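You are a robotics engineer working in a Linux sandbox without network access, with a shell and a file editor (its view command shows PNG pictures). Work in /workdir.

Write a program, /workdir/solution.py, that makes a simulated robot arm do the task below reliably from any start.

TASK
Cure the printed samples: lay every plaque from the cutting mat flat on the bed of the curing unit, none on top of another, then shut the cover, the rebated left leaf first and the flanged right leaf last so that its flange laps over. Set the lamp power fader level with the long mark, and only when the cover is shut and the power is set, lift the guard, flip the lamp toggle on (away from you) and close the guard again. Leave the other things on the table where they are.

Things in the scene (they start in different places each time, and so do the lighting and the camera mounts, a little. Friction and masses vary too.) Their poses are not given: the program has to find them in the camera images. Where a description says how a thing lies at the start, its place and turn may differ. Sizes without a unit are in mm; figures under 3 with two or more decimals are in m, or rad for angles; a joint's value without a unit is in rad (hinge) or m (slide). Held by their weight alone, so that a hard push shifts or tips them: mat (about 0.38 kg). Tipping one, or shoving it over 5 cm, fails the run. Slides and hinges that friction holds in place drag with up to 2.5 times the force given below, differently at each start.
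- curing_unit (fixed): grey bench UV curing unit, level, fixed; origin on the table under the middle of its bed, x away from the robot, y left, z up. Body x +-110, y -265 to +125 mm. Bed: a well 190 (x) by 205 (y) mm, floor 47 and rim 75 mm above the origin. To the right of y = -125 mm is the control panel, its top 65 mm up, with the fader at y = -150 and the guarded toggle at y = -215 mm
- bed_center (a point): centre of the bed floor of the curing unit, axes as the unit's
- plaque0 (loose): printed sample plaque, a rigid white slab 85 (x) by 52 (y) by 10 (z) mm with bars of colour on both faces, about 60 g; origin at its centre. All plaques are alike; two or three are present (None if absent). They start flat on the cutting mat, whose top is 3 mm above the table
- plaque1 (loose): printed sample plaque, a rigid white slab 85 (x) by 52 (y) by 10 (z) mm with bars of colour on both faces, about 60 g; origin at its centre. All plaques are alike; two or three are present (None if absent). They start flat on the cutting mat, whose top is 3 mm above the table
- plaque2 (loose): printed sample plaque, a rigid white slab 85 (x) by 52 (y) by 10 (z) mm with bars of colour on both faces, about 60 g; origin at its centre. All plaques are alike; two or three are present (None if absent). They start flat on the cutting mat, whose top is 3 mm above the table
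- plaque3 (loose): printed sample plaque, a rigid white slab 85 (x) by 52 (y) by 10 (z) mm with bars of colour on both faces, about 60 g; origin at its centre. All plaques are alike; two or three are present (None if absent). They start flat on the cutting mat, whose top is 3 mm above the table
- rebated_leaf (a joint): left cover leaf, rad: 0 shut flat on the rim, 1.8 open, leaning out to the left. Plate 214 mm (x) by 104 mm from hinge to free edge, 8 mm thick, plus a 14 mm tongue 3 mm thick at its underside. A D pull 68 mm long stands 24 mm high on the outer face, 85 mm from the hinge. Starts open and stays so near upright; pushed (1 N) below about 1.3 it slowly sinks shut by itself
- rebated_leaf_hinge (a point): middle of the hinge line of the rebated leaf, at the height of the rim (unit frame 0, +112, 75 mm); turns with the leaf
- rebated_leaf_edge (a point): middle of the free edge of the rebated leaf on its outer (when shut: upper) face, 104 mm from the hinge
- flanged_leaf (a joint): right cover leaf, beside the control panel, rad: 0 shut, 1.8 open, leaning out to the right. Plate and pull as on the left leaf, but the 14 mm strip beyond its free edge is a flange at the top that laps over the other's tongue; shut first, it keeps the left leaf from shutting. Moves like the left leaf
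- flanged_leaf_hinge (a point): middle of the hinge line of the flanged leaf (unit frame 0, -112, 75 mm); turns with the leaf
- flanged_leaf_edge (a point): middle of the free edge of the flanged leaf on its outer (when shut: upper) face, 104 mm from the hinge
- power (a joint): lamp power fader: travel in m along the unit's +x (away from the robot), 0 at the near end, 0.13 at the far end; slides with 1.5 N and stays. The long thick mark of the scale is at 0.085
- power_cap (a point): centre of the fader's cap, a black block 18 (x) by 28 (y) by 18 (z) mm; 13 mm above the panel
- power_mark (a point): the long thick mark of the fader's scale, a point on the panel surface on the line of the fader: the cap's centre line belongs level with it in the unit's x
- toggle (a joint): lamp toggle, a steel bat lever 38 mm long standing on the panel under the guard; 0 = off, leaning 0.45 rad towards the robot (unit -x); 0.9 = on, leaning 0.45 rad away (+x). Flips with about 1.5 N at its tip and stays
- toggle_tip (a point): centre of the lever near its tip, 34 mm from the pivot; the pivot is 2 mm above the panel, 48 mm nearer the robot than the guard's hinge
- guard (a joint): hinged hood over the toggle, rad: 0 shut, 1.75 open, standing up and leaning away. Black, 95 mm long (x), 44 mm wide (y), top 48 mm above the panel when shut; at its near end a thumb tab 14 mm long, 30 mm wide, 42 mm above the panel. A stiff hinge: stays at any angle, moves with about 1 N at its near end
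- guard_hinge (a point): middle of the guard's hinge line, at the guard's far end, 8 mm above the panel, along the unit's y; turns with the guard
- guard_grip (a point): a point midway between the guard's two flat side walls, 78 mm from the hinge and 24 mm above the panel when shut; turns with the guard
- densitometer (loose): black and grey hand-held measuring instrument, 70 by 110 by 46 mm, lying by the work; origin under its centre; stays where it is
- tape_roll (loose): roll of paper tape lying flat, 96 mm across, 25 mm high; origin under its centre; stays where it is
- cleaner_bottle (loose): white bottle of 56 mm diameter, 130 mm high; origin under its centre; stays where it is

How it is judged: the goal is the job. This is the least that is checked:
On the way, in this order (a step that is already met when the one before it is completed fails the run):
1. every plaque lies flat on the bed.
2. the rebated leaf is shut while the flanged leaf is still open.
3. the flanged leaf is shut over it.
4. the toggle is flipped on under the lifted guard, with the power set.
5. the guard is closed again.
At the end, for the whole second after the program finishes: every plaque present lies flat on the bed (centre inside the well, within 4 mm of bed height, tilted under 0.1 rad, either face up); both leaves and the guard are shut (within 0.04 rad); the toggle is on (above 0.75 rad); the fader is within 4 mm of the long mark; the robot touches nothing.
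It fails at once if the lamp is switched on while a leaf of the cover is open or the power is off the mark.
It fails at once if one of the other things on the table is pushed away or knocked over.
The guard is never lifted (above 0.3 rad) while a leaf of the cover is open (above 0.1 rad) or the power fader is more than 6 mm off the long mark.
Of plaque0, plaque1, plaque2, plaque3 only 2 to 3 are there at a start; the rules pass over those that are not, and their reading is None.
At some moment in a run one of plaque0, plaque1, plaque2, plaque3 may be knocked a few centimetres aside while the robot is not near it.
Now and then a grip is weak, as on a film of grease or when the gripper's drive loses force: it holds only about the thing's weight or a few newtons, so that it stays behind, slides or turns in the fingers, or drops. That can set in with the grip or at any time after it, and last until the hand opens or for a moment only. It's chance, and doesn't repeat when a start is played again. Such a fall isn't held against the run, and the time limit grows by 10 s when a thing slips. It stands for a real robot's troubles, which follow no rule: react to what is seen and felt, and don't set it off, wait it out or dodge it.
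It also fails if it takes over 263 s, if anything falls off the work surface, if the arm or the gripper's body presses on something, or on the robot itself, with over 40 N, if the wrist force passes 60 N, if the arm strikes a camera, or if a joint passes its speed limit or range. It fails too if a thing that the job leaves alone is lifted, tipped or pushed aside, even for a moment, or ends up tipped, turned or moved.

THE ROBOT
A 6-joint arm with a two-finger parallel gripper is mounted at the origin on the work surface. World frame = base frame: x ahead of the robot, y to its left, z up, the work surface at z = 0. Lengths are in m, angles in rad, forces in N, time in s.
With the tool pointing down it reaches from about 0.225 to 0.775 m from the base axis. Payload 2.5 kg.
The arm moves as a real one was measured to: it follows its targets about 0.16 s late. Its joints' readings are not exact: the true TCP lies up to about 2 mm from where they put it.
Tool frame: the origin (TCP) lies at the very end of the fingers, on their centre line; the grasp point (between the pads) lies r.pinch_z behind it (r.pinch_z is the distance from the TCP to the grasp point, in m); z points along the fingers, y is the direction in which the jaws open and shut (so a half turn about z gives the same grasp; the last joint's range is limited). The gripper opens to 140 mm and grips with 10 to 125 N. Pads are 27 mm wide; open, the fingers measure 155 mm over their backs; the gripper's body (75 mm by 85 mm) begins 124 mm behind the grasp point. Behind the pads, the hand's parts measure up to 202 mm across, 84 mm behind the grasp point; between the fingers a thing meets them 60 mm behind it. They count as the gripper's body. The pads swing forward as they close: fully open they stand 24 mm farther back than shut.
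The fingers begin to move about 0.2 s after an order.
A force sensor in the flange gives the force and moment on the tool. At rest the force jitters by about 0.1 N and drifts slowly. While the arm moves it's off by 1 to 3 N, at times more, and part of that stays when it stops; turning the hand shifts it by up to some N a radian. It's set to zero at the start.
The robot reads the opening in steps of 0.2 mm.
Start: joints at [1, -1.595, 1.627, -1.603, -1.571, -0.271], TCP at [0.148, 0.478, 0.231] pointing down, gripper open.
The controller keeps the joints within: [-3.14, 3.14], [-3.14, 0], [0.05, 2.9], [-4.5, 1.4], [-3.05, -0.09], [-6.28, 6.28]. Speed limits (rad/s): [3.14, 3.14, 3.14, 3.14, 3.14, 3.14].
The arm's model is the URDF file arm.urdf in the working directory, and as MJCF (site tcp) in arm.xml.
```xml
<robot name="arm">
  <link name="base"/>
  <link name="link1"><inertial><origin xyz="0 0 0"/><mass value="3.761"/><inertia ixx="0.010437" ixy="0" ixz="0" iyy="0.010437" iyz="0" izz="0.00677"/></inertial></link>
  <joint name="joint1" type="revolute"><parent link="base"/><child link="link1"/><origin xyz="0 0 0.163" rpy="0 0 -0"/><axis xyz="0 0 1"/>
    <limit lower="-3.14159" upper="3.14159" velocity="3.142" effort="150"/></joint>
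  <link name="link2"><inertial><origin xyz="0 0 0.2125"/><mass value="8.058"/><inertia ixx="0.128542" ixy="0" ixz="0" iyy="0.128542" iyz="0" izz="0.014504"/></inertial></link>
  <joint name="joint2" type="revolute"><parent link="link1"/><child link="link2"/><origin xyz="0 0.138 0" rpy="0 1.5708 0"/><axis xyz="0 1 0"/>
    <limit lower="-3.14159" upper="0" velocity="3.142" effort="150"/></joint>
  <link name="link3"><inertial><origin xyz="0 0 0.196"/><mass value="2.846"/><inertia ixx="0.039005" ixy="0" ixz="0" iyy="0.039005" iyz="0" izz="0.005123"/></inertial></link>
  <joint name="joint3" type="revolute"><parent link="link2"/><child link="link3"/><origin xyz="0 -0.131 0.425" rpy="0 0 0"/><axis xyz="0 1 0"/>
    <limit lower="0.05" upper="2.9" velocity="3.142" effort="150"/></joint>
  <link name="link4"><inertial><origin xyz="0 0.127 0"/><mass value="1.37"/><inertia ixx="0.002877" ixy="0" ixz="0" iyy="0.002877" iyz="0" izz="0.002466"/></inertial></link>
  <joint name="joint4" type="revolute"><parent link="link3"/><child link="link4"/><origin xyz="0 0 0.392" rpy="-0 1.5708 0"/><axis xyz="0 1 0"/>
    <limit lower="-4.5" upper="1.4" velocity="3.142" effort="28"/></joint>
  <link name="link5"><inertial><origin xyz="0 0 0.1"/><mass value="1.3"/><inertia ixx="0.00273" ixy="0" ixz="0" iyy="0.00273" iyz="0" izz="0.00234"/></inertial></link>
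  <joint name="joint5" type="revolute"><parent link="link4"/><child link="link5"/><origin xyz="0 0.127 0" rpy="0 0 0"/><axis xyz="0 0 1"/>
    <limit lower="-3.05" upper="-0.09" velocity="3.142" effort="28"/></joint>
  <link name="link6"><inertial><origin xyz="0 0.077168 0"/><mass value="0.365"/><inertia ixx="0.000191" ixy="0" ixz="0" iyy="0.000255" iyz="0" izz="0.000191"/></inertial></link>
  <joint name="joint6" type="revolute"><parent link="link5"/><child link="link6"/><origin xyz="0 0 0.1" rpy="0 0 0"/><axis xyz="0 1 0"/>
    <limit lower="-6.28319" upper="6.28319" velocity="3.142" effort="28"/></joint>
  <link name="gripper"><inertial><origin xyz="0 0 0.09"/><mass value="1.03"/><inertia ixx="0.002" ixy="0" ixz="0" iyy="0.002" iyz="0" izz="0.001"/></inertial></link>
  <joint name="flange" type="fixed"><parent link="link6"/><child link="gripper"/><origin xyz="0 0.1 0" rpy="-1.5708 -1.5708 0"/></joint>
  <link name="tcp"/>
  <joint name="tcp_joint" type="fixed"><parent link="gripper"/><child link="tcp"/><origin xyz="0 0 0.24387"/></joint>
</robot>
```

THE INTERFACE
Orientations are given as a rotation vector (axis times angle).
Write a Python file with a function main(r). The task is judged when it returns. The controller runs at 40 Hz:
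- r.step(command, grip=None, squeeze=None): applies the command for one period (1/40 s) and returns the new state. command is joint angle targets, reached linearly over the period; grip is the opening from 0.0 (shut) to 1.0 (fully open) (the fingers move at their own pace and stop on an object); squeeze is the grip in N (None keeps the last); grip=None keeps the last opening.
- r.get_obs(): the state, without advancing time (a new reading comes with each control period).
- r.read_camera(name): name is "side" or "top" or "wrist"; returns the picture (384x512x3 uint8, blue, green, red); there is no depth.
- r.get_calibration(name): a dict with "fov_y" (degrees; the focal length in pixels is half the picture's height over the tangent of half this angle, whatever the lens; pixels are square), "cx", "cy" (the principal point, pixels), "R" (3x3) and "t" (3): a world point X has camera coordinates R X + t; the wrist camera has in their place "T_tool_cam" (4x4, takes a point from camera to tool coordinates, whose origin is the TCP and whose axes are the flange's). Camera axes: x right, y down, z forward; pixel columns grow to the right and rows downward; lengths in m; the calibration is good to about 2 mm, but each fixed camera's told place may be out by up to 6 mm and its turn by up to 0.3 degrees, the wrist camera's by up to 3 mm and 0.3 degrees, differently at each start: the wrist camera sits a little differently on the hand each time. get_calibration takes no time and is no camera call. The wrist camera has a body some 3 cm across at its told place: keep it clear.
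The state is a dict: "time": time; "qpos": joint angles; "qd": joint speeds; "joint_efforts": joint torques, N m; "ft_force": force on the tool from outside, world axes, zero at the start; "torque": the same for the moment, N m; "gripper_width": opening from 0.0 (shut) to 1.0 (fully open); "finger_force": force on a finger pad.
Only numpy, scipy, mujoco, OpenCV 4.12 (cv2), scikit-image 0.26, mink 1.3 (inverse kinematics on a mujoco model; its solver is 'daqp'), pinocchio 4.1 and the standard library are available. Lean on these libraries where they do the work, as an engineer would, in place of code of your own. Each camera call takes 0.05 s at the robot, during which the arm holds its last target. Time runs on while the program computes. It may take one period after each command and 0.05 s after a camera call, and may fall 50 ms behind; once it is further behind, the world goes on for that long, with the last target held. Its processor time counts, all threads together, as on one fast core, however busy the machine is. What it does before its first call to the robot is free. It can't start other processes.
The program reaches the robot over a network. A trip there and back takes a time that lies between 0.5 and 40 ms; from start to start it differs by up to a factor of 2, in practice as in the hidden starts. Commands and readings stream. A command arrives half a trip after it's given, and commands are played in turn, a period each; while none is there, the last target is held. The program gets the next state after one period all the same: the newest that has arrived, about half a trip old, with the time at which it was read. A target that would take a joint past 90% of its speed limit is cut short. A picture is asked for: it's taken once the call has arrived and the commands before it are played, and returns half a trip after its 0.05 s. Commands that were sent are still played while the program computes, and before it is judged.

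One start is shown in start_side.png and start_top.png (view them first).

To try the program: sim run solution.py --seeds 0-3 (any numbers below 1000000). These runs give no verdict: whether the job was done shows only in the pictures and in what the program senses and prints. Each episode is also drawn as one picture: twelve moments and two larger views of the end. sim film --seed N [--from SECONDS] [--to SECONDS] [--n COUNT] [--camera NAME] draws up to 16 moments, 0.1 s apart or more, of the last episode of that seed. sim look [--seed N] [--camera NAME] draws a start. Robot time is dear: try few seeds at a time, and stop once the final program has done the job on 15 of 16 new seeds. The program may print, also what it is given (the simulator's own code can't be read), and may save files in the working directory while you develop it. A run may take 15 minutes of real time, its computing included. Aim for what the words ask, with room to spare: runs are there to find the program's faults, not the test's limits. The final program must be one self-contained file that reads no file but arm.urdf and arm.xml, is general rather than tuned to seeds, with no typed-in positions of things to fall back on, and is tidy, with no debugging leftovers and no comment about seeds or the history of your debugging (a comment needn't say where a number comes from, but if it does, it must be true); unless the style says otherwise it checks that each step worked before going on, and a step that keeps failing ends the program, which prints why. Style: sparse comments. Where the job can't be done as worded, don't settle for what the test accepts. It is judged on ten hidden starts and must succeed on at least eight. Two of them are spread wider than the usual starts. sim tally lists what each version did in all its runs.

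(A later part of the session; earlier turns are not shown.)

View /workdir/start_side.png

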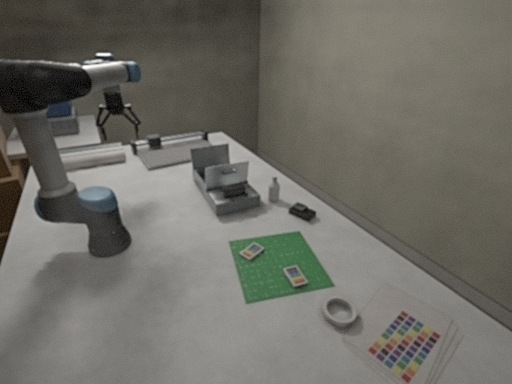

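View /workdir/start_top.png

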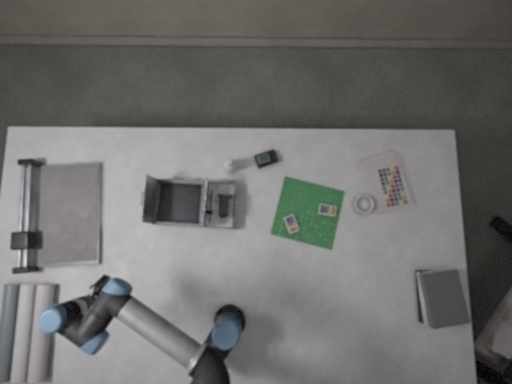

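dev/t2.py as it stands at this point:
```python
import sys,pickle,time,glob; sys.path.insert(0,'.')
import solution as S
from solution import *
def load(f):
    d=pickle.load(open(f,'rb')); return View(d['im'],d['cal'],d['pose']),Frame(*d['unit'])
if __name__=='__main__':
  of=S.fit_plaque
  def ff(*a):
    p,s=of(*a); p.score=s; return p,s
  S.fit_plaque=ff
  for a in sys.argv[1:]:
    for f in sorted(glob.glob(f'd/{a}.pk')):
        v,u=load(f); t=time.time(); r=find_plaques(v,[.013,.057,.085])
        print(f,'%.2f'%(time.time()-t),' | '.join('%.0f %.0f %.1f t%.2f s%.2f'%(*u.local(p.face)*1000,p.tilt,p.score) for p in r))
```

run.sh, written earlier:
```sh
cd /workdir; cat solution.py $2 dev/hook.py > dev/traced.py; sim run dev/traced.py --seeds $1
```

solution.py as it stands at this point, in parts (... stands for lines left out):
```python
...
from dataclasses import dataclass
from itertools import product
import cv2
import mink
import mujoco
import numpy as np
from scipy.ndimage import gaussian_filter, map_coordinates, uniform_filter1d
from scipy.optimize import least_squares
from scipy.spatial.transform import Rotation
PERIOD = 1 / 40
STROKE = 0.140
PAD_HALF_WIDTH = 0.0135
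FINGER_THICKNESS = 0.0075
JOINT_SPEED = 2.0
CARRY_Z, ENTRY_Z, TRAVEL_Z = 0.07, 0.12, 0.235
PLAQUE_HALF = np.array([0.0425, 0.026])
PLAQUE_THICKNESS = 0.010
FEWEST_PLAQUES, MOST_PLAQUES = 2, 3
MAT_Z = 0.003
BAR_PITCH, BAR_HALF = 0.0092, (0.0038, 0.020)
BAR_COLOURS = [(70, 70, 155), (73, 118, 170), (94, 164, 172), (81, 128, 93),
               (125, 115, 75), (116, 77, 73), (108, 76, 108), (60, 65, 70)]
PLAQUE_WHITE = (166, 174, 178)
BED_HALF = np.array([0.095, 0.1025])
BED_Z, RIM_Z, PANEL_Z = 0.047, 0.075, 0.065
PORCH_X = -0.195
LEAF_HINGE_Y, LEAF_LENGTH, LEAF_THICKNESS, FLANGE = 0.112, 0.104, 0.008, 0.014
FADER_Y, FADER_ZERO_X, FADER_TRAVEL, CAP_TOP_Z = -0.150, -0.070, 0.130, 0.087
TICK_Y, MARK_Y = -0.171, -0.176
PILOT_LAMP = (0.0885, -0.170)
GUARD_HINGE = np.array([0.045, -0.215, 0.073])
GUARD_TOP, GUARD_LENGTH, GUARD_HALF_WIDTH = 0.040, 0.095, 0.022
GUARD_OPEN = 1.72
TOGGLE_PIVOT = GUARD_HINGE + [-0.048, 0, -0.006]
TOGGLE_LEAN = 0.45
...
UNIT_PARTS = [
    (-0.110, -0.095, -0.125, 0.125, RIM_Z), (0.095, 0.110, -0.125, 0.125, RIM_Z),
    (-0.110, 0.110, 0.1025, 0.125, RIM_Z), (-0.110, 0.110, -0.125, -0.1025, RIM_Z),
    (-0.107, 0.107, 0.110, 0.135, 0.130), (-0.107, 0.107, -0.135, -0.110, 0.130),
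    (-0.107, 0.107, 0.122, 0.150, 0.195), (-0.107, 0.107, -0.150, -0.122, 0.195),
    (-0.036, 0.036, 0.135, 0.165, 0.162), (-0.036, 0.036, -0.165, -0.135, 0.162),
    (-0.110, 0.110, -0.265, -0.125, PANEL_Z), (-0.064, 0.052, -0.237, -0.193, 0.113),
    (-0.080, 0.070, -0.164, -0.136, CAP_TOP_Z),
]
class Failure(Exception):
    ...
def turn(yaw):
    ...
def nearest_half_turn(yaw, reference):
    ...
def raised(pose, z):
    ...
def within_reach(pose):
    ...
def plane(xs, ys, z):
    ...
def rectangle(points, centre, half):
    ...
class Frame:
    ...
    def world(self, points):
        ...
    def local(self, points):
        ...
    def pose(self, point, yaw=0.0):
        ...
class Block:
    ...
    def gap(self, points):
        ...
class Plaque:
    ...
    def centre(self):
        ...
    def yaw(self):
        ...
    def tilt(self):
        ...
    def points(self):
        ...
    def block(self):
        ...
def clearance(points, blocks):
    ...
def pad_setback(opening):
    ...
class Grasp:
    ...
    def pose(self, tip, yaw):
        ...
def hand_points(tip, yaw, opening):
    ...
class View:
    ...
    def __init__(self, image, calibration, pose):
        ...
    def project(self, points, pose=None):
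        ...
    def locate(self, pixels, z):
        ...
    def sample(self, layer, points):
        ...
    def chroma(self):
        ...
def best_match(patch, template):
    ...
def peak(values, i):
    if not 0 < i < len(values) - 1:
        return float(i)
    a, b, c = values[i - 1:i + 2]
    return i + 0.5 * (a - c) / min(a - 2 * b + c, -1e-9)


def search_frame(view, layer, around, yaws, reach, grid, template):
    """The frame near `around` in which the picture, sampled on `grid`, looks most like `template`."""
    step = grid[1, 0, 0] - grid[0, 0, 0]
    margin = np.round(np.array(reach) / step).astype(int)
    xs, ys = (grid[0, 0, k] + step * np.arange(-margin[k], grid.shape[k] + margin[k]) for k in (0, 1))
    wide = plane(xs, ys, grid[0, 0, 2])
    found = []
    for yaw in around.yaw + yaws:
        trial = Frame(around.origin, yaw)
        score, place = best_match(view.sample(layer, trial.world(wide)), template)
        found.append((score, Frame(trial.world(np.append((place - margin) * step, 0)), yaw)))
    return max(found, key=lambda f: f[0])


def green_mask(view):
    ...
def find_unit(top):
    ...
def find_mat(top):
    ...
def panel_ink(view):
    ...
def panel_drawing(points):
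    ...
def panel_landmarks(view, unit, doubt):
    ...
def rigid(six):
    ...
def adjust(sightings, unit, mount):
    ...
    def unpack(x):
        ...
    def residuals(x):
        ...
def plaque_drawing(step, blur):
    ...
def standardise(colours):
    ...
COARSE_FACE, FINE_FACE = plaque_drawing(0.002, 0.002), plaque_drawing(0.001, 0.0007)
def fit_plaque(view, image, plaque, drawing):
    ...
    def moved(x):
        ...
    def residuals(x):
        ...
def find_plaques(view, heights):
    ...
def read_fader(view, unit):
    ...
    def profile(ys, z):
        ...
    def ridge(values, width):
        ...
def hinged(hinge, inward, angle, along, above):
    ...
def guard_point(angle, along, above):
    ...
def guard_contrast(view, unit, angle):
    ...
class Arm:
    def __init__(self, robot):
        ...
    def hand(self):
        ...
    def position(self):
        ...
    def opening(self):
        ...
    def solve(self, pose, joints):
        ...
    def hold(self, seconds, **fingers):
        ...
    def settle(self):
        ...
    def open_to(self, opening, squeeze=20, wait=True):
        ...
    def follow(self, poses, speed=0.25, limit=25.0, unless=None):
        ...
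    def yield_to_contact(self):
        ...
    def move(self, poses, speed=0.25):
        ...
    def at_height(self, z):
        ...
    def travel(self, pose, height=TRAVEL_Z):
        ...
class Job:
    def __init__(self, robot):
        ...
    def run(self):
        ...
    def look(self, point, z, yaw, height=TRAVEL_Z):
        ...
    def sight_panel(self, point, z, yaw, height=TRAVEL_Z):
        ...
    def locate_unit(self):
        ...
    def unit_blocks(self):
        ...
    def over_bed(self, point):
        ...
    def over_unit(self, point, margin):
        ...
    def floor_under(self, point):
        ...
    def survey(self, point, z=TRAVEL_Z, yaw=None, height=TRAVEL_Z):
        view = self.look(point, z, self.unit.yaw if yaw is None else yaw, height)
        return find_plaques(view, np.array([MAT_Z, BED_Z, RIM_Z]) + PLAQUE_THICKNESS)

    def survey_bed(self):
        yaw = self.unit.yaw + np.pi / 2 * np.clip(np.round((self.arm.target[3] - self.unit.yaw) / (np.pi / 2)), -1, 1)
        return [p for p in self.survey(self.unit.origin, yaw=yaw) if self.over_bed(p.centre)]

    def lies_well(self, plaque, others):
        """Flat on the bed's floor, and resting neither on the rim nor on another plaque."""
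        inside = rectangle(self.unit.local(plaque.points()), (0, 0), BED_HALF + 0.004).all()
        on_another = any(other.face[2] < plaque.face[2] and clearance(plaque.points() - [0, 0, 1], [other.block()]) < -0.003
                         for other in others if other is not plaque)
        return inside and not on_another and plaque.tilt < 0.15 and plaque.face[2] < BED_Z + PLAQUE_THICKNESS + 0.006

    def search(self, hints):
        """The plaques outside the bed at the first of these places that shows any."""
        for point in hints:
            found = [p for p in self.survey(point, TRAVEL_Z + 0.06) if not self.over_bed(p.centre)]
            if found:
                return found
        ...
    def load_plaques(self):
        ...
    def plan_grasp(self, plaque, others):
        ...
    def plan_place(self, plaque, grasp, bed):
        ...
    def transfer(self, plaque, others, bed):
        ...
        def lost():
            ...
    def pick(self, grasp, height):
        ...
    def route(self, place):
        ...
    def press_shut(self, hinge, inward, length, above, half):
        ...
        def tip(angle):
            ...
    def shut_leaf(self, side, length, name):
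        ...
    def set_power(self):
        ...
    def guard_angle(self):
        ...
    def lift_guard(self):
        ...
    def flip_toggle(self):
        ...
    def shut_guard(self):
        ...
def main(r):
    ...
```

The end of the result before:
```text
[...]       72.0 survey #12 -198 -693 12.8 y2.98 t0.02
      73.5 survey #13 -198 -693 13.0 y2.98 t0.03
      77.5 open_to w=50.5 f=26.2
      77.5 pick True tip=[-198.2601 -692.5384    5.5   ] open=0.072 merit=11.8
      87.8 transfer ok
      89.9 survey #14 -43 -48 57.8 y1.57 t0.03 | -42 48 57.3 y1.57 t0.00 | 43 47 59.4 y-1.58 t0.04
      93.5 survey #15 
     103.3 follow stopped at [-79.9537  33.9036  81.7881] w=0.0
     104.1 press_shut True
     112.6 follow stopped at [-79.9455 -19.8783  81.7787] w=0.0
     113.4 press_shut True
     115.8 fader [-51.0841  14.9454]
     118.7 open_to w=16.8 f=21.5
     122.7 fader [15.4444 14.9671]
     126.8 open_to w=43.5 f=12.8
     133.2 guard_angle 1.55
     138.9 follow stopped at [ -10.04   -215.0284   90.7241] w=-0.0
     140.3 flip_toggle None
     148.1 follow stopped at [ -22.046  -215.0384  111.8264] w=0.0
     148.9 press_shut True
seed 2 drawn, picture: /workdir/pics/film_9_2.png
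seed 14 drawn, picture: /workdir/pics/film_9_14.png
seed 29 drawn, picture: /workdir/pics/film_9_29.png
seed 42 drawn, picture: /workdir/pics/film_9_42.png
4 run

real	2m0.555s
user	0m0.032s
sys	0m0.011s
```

```bash
cd /workdir; cat > dev/ends.py <<'E'
import sys,cv2,numpy as np
ims=[]
for f in sys.argv[1:]:
    im=cv2.imread(f)[675:]; im=cv2.resize(im,None,fx=.8,fy=.8); cv2.putText(im,f,(5,40),0,.6,(0,255,255),2); ims.append(im)
while len(ims)%2: ims.append(ims[0]*0)
cv2.imwrite('m.png',np.vstack([np.hstack(ims[i:i+2]) for i in range(0,len(ims),2)]))
E
python3 dev/ends.py pics/film_9_*.png
cat > dev/t5.py <<'E'
import sys; sys.path.insert(0,'dev')
from t2 import *
D=[]
for f in sorted(glob.glob('d/????_??.pk'))[::1]:
    v,u=load(f)
    for p in find_plaques(v,[.013,.057,.085]): D.append((v,p))
print(len(D))
for ib,tb in((0,.0007),(0.7,.0009),(0.7,.0007),(1.0,.0011),(1.3,.0014)):
    dr=plaque_drawing(.001,tb); E=[]
    for v,p in D:
        im=cv2.GaussianBlur(v.image,(0,0),ib) if ib else v.image
        q,s=fit_plaque(v,im,p,dr); E.append(((q.face[2]-(.013 if q.face[2]<.03 else .057))*1000,q.tilt,s))
    E=np.array(E); print(ib,tb,E[:,0].mean().round(2),E[:,0].std().round(2),np.sort(E[:,0])[[0,1,-2,-1]].round(1),np.percentile(E[:,1],[50,95,100]).round(3),E[:,2].min().round(2))
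E
python3 dev/t5.py
```

View /workdir/m.png

```text
74
0 0.0007 -0.46 1.38 [-5.4 -4.9  2.2  2.4] [0.02  0.052 0.072] 0.82
0.7 0.0009 -0.45 1.58 [-7.  -5.   2.2  2.6] [0.019 0.062 0.078] 0.83
0.7 0.0007 -0.62 1.57 [-6.8 -5.1  1.6  2.4] [0.021 0.062 0.08 ] 0.81
1.0 0.0011 -0.85 1.97 [-8.7 -6.7  1.9  2.3] [0.026 0.069 0.086] 0.84
1.3 0.0014 -1.89 3.09 [-18.5 -10.9   1.5   1.5] [0.033 0.093 0.115] 0.85
```

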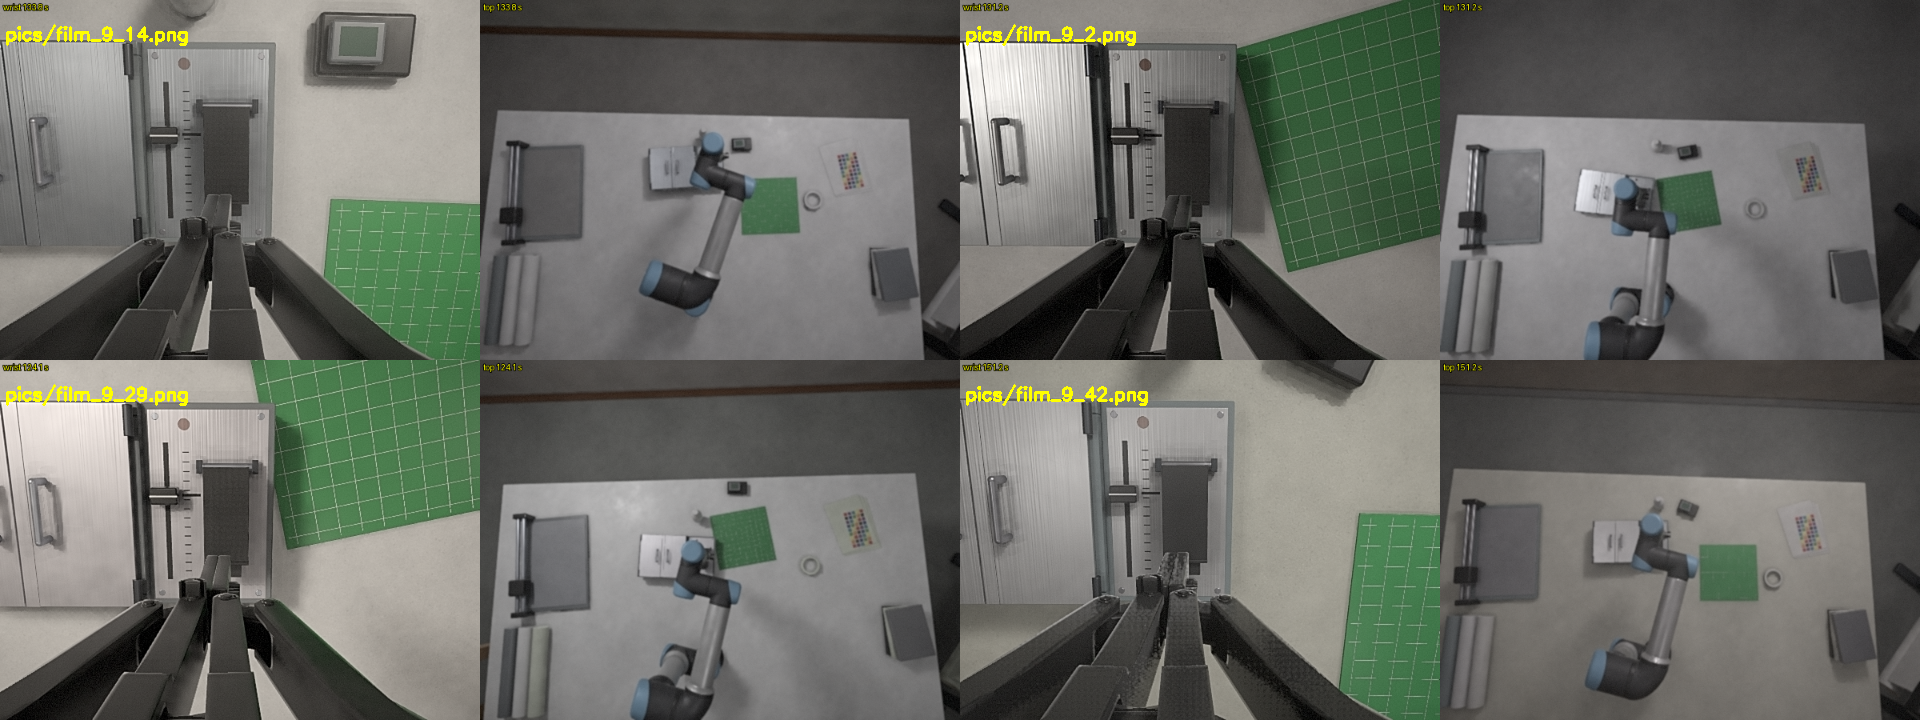

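```bash
cd /workdir; python3 - <<'E'
s=open('solution.py').read()
i=s.index("    def lies_well"); j=s.index("    def search")
s=s[:i]+'''    def lies_well(self, plaque, bed):
        """Flat on the bed's floor, and resting neither on the rim nor on another plaque."""
        outline = plaque.points()
        gap = min((clearance(outline - [0, 0, 1], [p.block()]) for p in bed if p.face[2] < plaque.face[2]), default=1)
        lift = plaque.face[2] - BED_Z - PLAQUE_THICKNESS
        return (rectangle(self.unit.local(outline), (0, 0), BED_HALF + 0.004).all() and gap > -0.003
                and plaque.tilt < 0.15 and lift < (0.003 if gap < 0.002 else 0.006))

'''+s[j:]
open('solution.py','w').write(s)
E
cat > dev/xs.py <<'E'

_S=[ {1:(0.018,0.03,0.07),3:(-0.082,-0.04,0.08),5:(-0.145,0.0,0.07)},
     {1:(0.041,0.045,0.065),3:(-0.04,-0.067,0.082),4:(-0.112,0.0,0.12)},
     {0:(-0.097,0.05,0.12),2:(0.043,-0.015,0.12),4:(-0.04,-0.215,0.15)},
     {0:(0.08,0.066,0.10),2:(-0.125,0.0,0.12),4:(0.03,0.03,0.12)}]
_pp=Job.plan_place; _k=[0]
def _place(self,plaque,grasp,bed):
    pose=_pp(self,plaque,grasp,bed); sab=_S[int(self.unit.origin[0]*1e2)%4 if 0 else _WHICH(self)].get(_k[0]); _k[0]+=1
    if sab: pose[:3]=self.unit.world(sab); print('SABOTAGE',sab)
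    return pose
def _WHICH(self): return int(np.argmin([np.linalg.norm(self.mat.frame.origin[:2]-m) for m in ((.4944,-.1426),(.4484,-.3609),(.5745,-.2107),(.421,-.289))]))
Job.plan_place=_place
_rt=Job.route
def _route(self,place):
    if self.unit.local(place[:3])[1]<-.2: return [self.arm.at_height(.24),raised(place,.24)]
    return _rt(self,place)
Job.route=_route
def _run(self): self.locate_unit(); self.load_plaques()
Job.run=_run
E
bash dev/run.sh 2,14,1,0 dev/xs.py | grep -v open_to
```

```text
seed 2: ran (71.37 s, 1.51 s of it while the program computed)
  peaks (forces smoothed over 0.04 s; joint_speed as a share of its limit): {'wrist_N': 4.81, 'joint_speed': 0.49}
  printed:
    tag 3336 rough [0.5297 0.3233 0.    ] -0.14 mat [ 0.4944 -0.1426  0.003 ]
       9.6 locate_unit [0.5233 0.3089 0.    ] -0.109 n=[8, 9, 9] dm=[ 1.3559 -0.6196 -1.5078]
      11.8 survey #3 87 -514 13.2 y2.29 t0.03 | -22 -562 12.4 y-2.13 t0.00 | -13 -431 10.0 y-0.39 t0.02
      14.1 survey #4 88 -513 13.7 y2.29 t0.03 | -22 -562 12.7 y-2.13 t0.00 | -12 -430 12.1 y-0.39 t0.01
      18.2 pick True tip=[  87.4944 -513.2806    5.5   ] open=0.072 merit=11.8
      19.0 follow stopped at [  87.4944 -513.2806   18.0558] w=0.0
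      19.0 transfer LOST [ 0.0875 -0.5133  0.0178]
      23.5 survey #5 
      26.6 survey #6 88 -514 11.9 y2.29 t0.06 | -22 -562 12.0 y-2.13 t0.00 | -12 -430 10.1 y-0.39 t0.02
      28.9 survey #7 87 -513 12.4 y2.29 t0.01 | -22 -562 13.0 y-2.13 t0.00 | -12 -430 11.5 y-0.39 t0.01
    SABOTAGE (0.018, 0.03, 0.07)
      33.1 pick True tip=[  87.3999 -513.1583    5.5   ] open=0.072 merit=11.8
      43.0 transfer ok
      44.9 survey #8 15 31 55.7 y1.59 t0.07
      47.8 survey #9 -22 -562 12.6 y-2.13 t0.00 | -13 -431 9.7 y-0.39 t0.02
      50.1 survey #10 -22 -563 12.7 y-2.13 t0.03
      54.2 pick True tip=[ -21.6884 -562.9171    5.5   ] open=0.072 merit=11.8
      63.7 transfer ok
      65.7 survey #11 14 31 58.1 y1.59 t0.05 | -71 -19 54.8 y-1.57 t0.02
      68.3 survey #12 -13 -431 9.9 y-0.39 t0.02
      70.0 survey #13 -13 -431 11.9 y-0.39 t0.06
    Stopped: no room is left on the bed.
seed 14: ran (139.34 s, 1.78 s of it while the program computed)
  peaks (forces smoothed over 0.04 s; joint_speed as a share of its limit): {'wrist_N': 17.72, 'joint_speed': 0.42}
  printed:
    tag 7681 rough [0.6327 0.152  0.    ] 0.02 mat [ 0.4484 -0.3609  0.003 ]
      10.6 locate_unit [0.6374 0.1482 0.    ] 0.078 n=[9, 9, 9] dm=[ 0.7177  0.0221 -0.2518]
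      13.1 survey #3 -156 -586 11.7 y-2.69 t0.02 | -172 -478 12.4 y3.01 t0.00 | -299 -418 10.8 y1.54 t0.02
      15.1 survey #4 -171 -478 12.9 y3.01 t0.01 | -156 -586 11.7 y-2.68 t0.05
      19.4 pick True tip=[-155.7772 -585.6508    5.5   ] open=0.072 merit=11.8
      29.5 transfer ok
      31.8 survey #5 44 48 56.5 y-1.57 t0.02
      34.6 survey #6 -171 -478 12.5 y3.01 t0.00 | -298 -418 10.9 y1.54 t0.02
      36.3 survey #7 -172 -478 12.7 y3.01 t0.03 | -298 -419 12.7 y1.54 t0.01
    SABOTAGE (0.041, 0.045, 0.065)
      40.4 pick True tip=[-171.7459 -478.2848    5.5   ] open=0.072 merit=11.8
      50.3 transfer ok
      52.4 survey #8 38 48 65.5 y1.57 t0.02
      53.5 survey #9 37 49 67.3 y1.57 t0.03
      57.7 pick True tip=[37.3328 48.6093 55.683 ] open=0.072 merit=11.3
      61.7 follow stopped at [42.9579 47.9919 54.0259] w=50.7
      63.2 transfer ok
      65.3 survey #10 44 48 63.9 y1.57 t0.03
      66.4 survey #11 44 48 66.6 y1.58 t0.03
    SABOTAGE (-0.04, -0.067, 0.082)
      70.7 pick True tip=[43.438  48.2133 55.0112] open=0.072 merit=11.3
      76.3 transfer ok
      78.6 survey #12 -41 -60 69.2 y1.57 t0.33 | 44 52 57.6 y-1.56 t0.02
      82.5 survey #13 -40 -60 69.7 y1.57 t0.35
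    SABOTAGE (-0.112, 0.0, 0.12)
      86.7 pick True tip=[-40.3158 -61.8568  58.9715] open=0.072 merit=11.8
      91.7 transfer ok
      94.1 survey #14 44 52 57.0 y-1.56 t0.05 | -207 -17 9.5 y1.19 t0.00
      97.0 survey #15 -299 -418 10.8 y1.54 t0.02
      99.7 survey #16 -299 -420 11.6 y1.55 t0.02
     103.7 pick True tip=[-298.8697 -419.7628    5.5   ] open=0.072 merit=11.8
     110.9 follow stopped at [-42.9234 -48.0101  51.2888] w=49.7
     112.5 transfer ok
     114.6 survey #17 44 53 56.1 y-1.57 t0.03 | -208 -17 9.1 y1.19 t0.00 | -43 -48 55.3 y1.57 t0.02
     117.5 survey #18 
     119.3 survey #19 -205 -17 8.0 y1.18 t0.01
     121.6 survey #20 -43 -49 56.1 y1.57 t0.01 | -207 -19 9.0 y1.18 t0.04
     125.7 pick True tip=[-206.9318  -18.6933    2.5   ] open=0.072 merit=11.8
     132.7 transfer ok
     134.9 survey #21 44 52 57.1 y-1.56 t0.05 | -43 48 55.1 y1.57 t0.02 | -43 -47 57.3 y1.57 t0.01
     138.0 survey #22 
seed 1: ran (88.59 s, 1.76 s of it while the program computed)
  peaks (forces smoothed over 0.04 s; joint_speed as a share of its limit): {'wrist_N': 5.14, 'joint_speed': 0.47}
  printed:
    tag 6402 rough [0.5442 0.2585 0.    ] 0.1 mat [ 0.5745 -0.2107  0.003 ]
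       9.9 locate_unit [0.5478 0.2465 0.    ] 0.100 n=[9, 9, 9] dm=[ 0.8385  1.8497 -0.7644]
      12.1 survey #3 13 -391 13.8 y-2.37 t0.02 | 39 -506 13.8 y0.87 t0.02 | -130 -460 12.3 y-1.36 t0.01
      14.3 survey #4 12 -391 11.9 y-2.37 t0.03 | -130 -459 13.2 y-1.37 t0.01
    SABOTAGE (-0.097, 0.05, 0.12)
      18.4 pick True tip=[  11.9994 -390.9806    5.5   ] open=0.072 merit=11.8
      26.7 transfer ok
      29.1 survey #5 -47 46 58.6 y-1.57 t0.04
      31.6 survey #6 39 -506 13.5 y0.87 t0.02 | -130 -460 12.0 y-1.36 t0.01
      33.8 survey #7 39 -505 12.2 y0.87 t0.07
      37.9 pick True tip=[  39.275  -505.6679    5.5   ] open=0.072 merit=11.8
      48.3 transfer ok
      50.5 survey #8 -57 58 58.0 y-1.47 t0.03 | 44 48 57.0 y1.57 t0.06
      53.1 survey #9 -130 -460 12.0 y-1.36 t0.01
      55.7 survey #10 -130 -461 14.8 y-1.36 t0.05
    SABOTAGE (0.043, -0.015, 0.12)
      59.7 pick True tip=[-129.8928 -460.9536    5.5   ] open=0.072 merit=10.8
      68.0 transfer ok
      70.1 survey #11 44 -26 62.8 y-1.52 t0.13 | 44 50 49.1 y1.65 t0.58 | -57 57 58.3 y-1.47 t0.01
      71.3 survey #12 44 -26 62.6 y-1.53 t0.14 | 44 51 46.2 y1.56 t0.03 | -56 57 59.7 y-1.47 t0.02
      75.8 pick True tip=[ 43.6701 -25.0439  50.5732] open=0.072 merit=11.0
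      81.9 transfer ok
      84.2 survey #13 -42 -47 57.8 y-1.59 t0.04 | 44 47 56.5 y1.57 t0.03 | -57 57 58.0 y-1.48 t0.01
      87.2 survey #14 
seed 0: ran (113.32 s, 1.81 s of it while the program computed)
  peaks (forces smoothed over 0.04 s; joint_speed as a share of its limit): {'wrist_N': 6.13, 'joint_speed': 0.47}
  printed:
    tag 8828 rough [0.5668 0.2161 0.    ] -0.1 mat [ 0.4211 -0.2888  0.003 ]
      10.0 locate_unit [0.555  0.2121 0.    ] -0.122 n=[9, 9, 9] dm=[ 1.2068 -0.067  -0.5349]
      12.4 survey #3 -17 -629 13.0 y-0.05 t0.01 | -67 -471 11.6 y-1.01 t0.01 | -147 -532 13.4 y1.88 t0.01
      14.4 survey #4 -17 -630 14.4 y-0.06 t0.05 | -146 -532 13.3 y1.88 t0.01
    SABOTAGE (0.08, 0.066, 0.1)
      18.5 pick True tip=[ -16.5473 -629.5747    5.5   ] open=0.072 merit=11.8
      28.3 transfer ok
      30.6 survey #5 40 51 57.1 y-1.83 t0.01
      33.7 survey #6 -67 -471 11.9 y-1.01 t0.01 | -147 -532 13.6 y1.88 t0.01
      36.0 survey #7 -147 -533 13.4 y1.88 t0.01 | -67 -471 11.8 y-1.01 t0.03
      40.1 pick True tip=[ -67.2751 -471.1051    5.5   ] open=0.072 merit=11.8
      42.1 follow stopped at [-103.0234 -431.6119   70.    ] w=0.0
      42.1 transfer LOST [-0.1029 -0.4318  0.07  ]
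      46.1 survey #8 40 50 57.9 y-1.83 t0.02
      49.0 survey #9 -87 -455 12.7 y-1.16 t0.03 | -147 -533 13.4 y1.88 t0.01
      51.4 survey #10 -147 -533 13.9 y1.88 t0.01 | -87 -455 12.3 y-1.16 t0.06
    SABOTAGE (-0.125, 0.0, 0.12)
      55.5 pick True tip=[ -86.9134 -454.3169    5.5   ] open=0.072 merit=11.8
      63.2 transfer ok
      65.6 survey #11 -180 1 9.2 y-1.50 t0.01 | -28 53 57.7 y-1.83 t0.03
      68.8 survey #12 -147 -532 13.4 y1.87 t0.01
      71.3 survey #13 -147 -533 12.8 y1.88 t0.06
      75.3 pick True tip=[-147.3087 -532.8929    5.5   ] open=0.072 merit=11.8
      84.3 transfer ok
      86.6 survey #14 -43 -48 57.8 y1.57 t0.03 | -180 1 9.3 y-1.50 t0.01 | -28 53 57.5 y-1.83 t0.02
      89.9 survey #15 
      91.7 survey #16 
      93.6 survey #17 -180 -0 11.3 y-1.50 t0.01
      95.9 survey #18 -43 -49 58.9 y1.57 t0.00 | -180 -0 10.0 y-1.50 t0.03 | -29 52 59.0 y-1.83 t0.01
    SABOTAGE (0.03, 0.03, 0.12)
     100.5 pick True tip=[-180.3175   -0.2324    2.5   ] open=0.072 merit=11.8
     106.7 transfer ok
     108.7 survey #19 -43 -48 57.8 y1.57 t0.02 | 31 27 55.4 y-1.57 t0.04 | -28 53 57.8 y-1.83 t0.03
     112.0 survey #20 
seed 0 drawn, picture: /workdir/pics/film_13_0.png
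seed 1 drawn, picture: /workdir/pics/film_13_1.png
seed 2 drawn, picture: /workdir/pics/film_13_2.png
seed 14 drawn, picture: /workdir/pics/film_13_14.png
4 run
```

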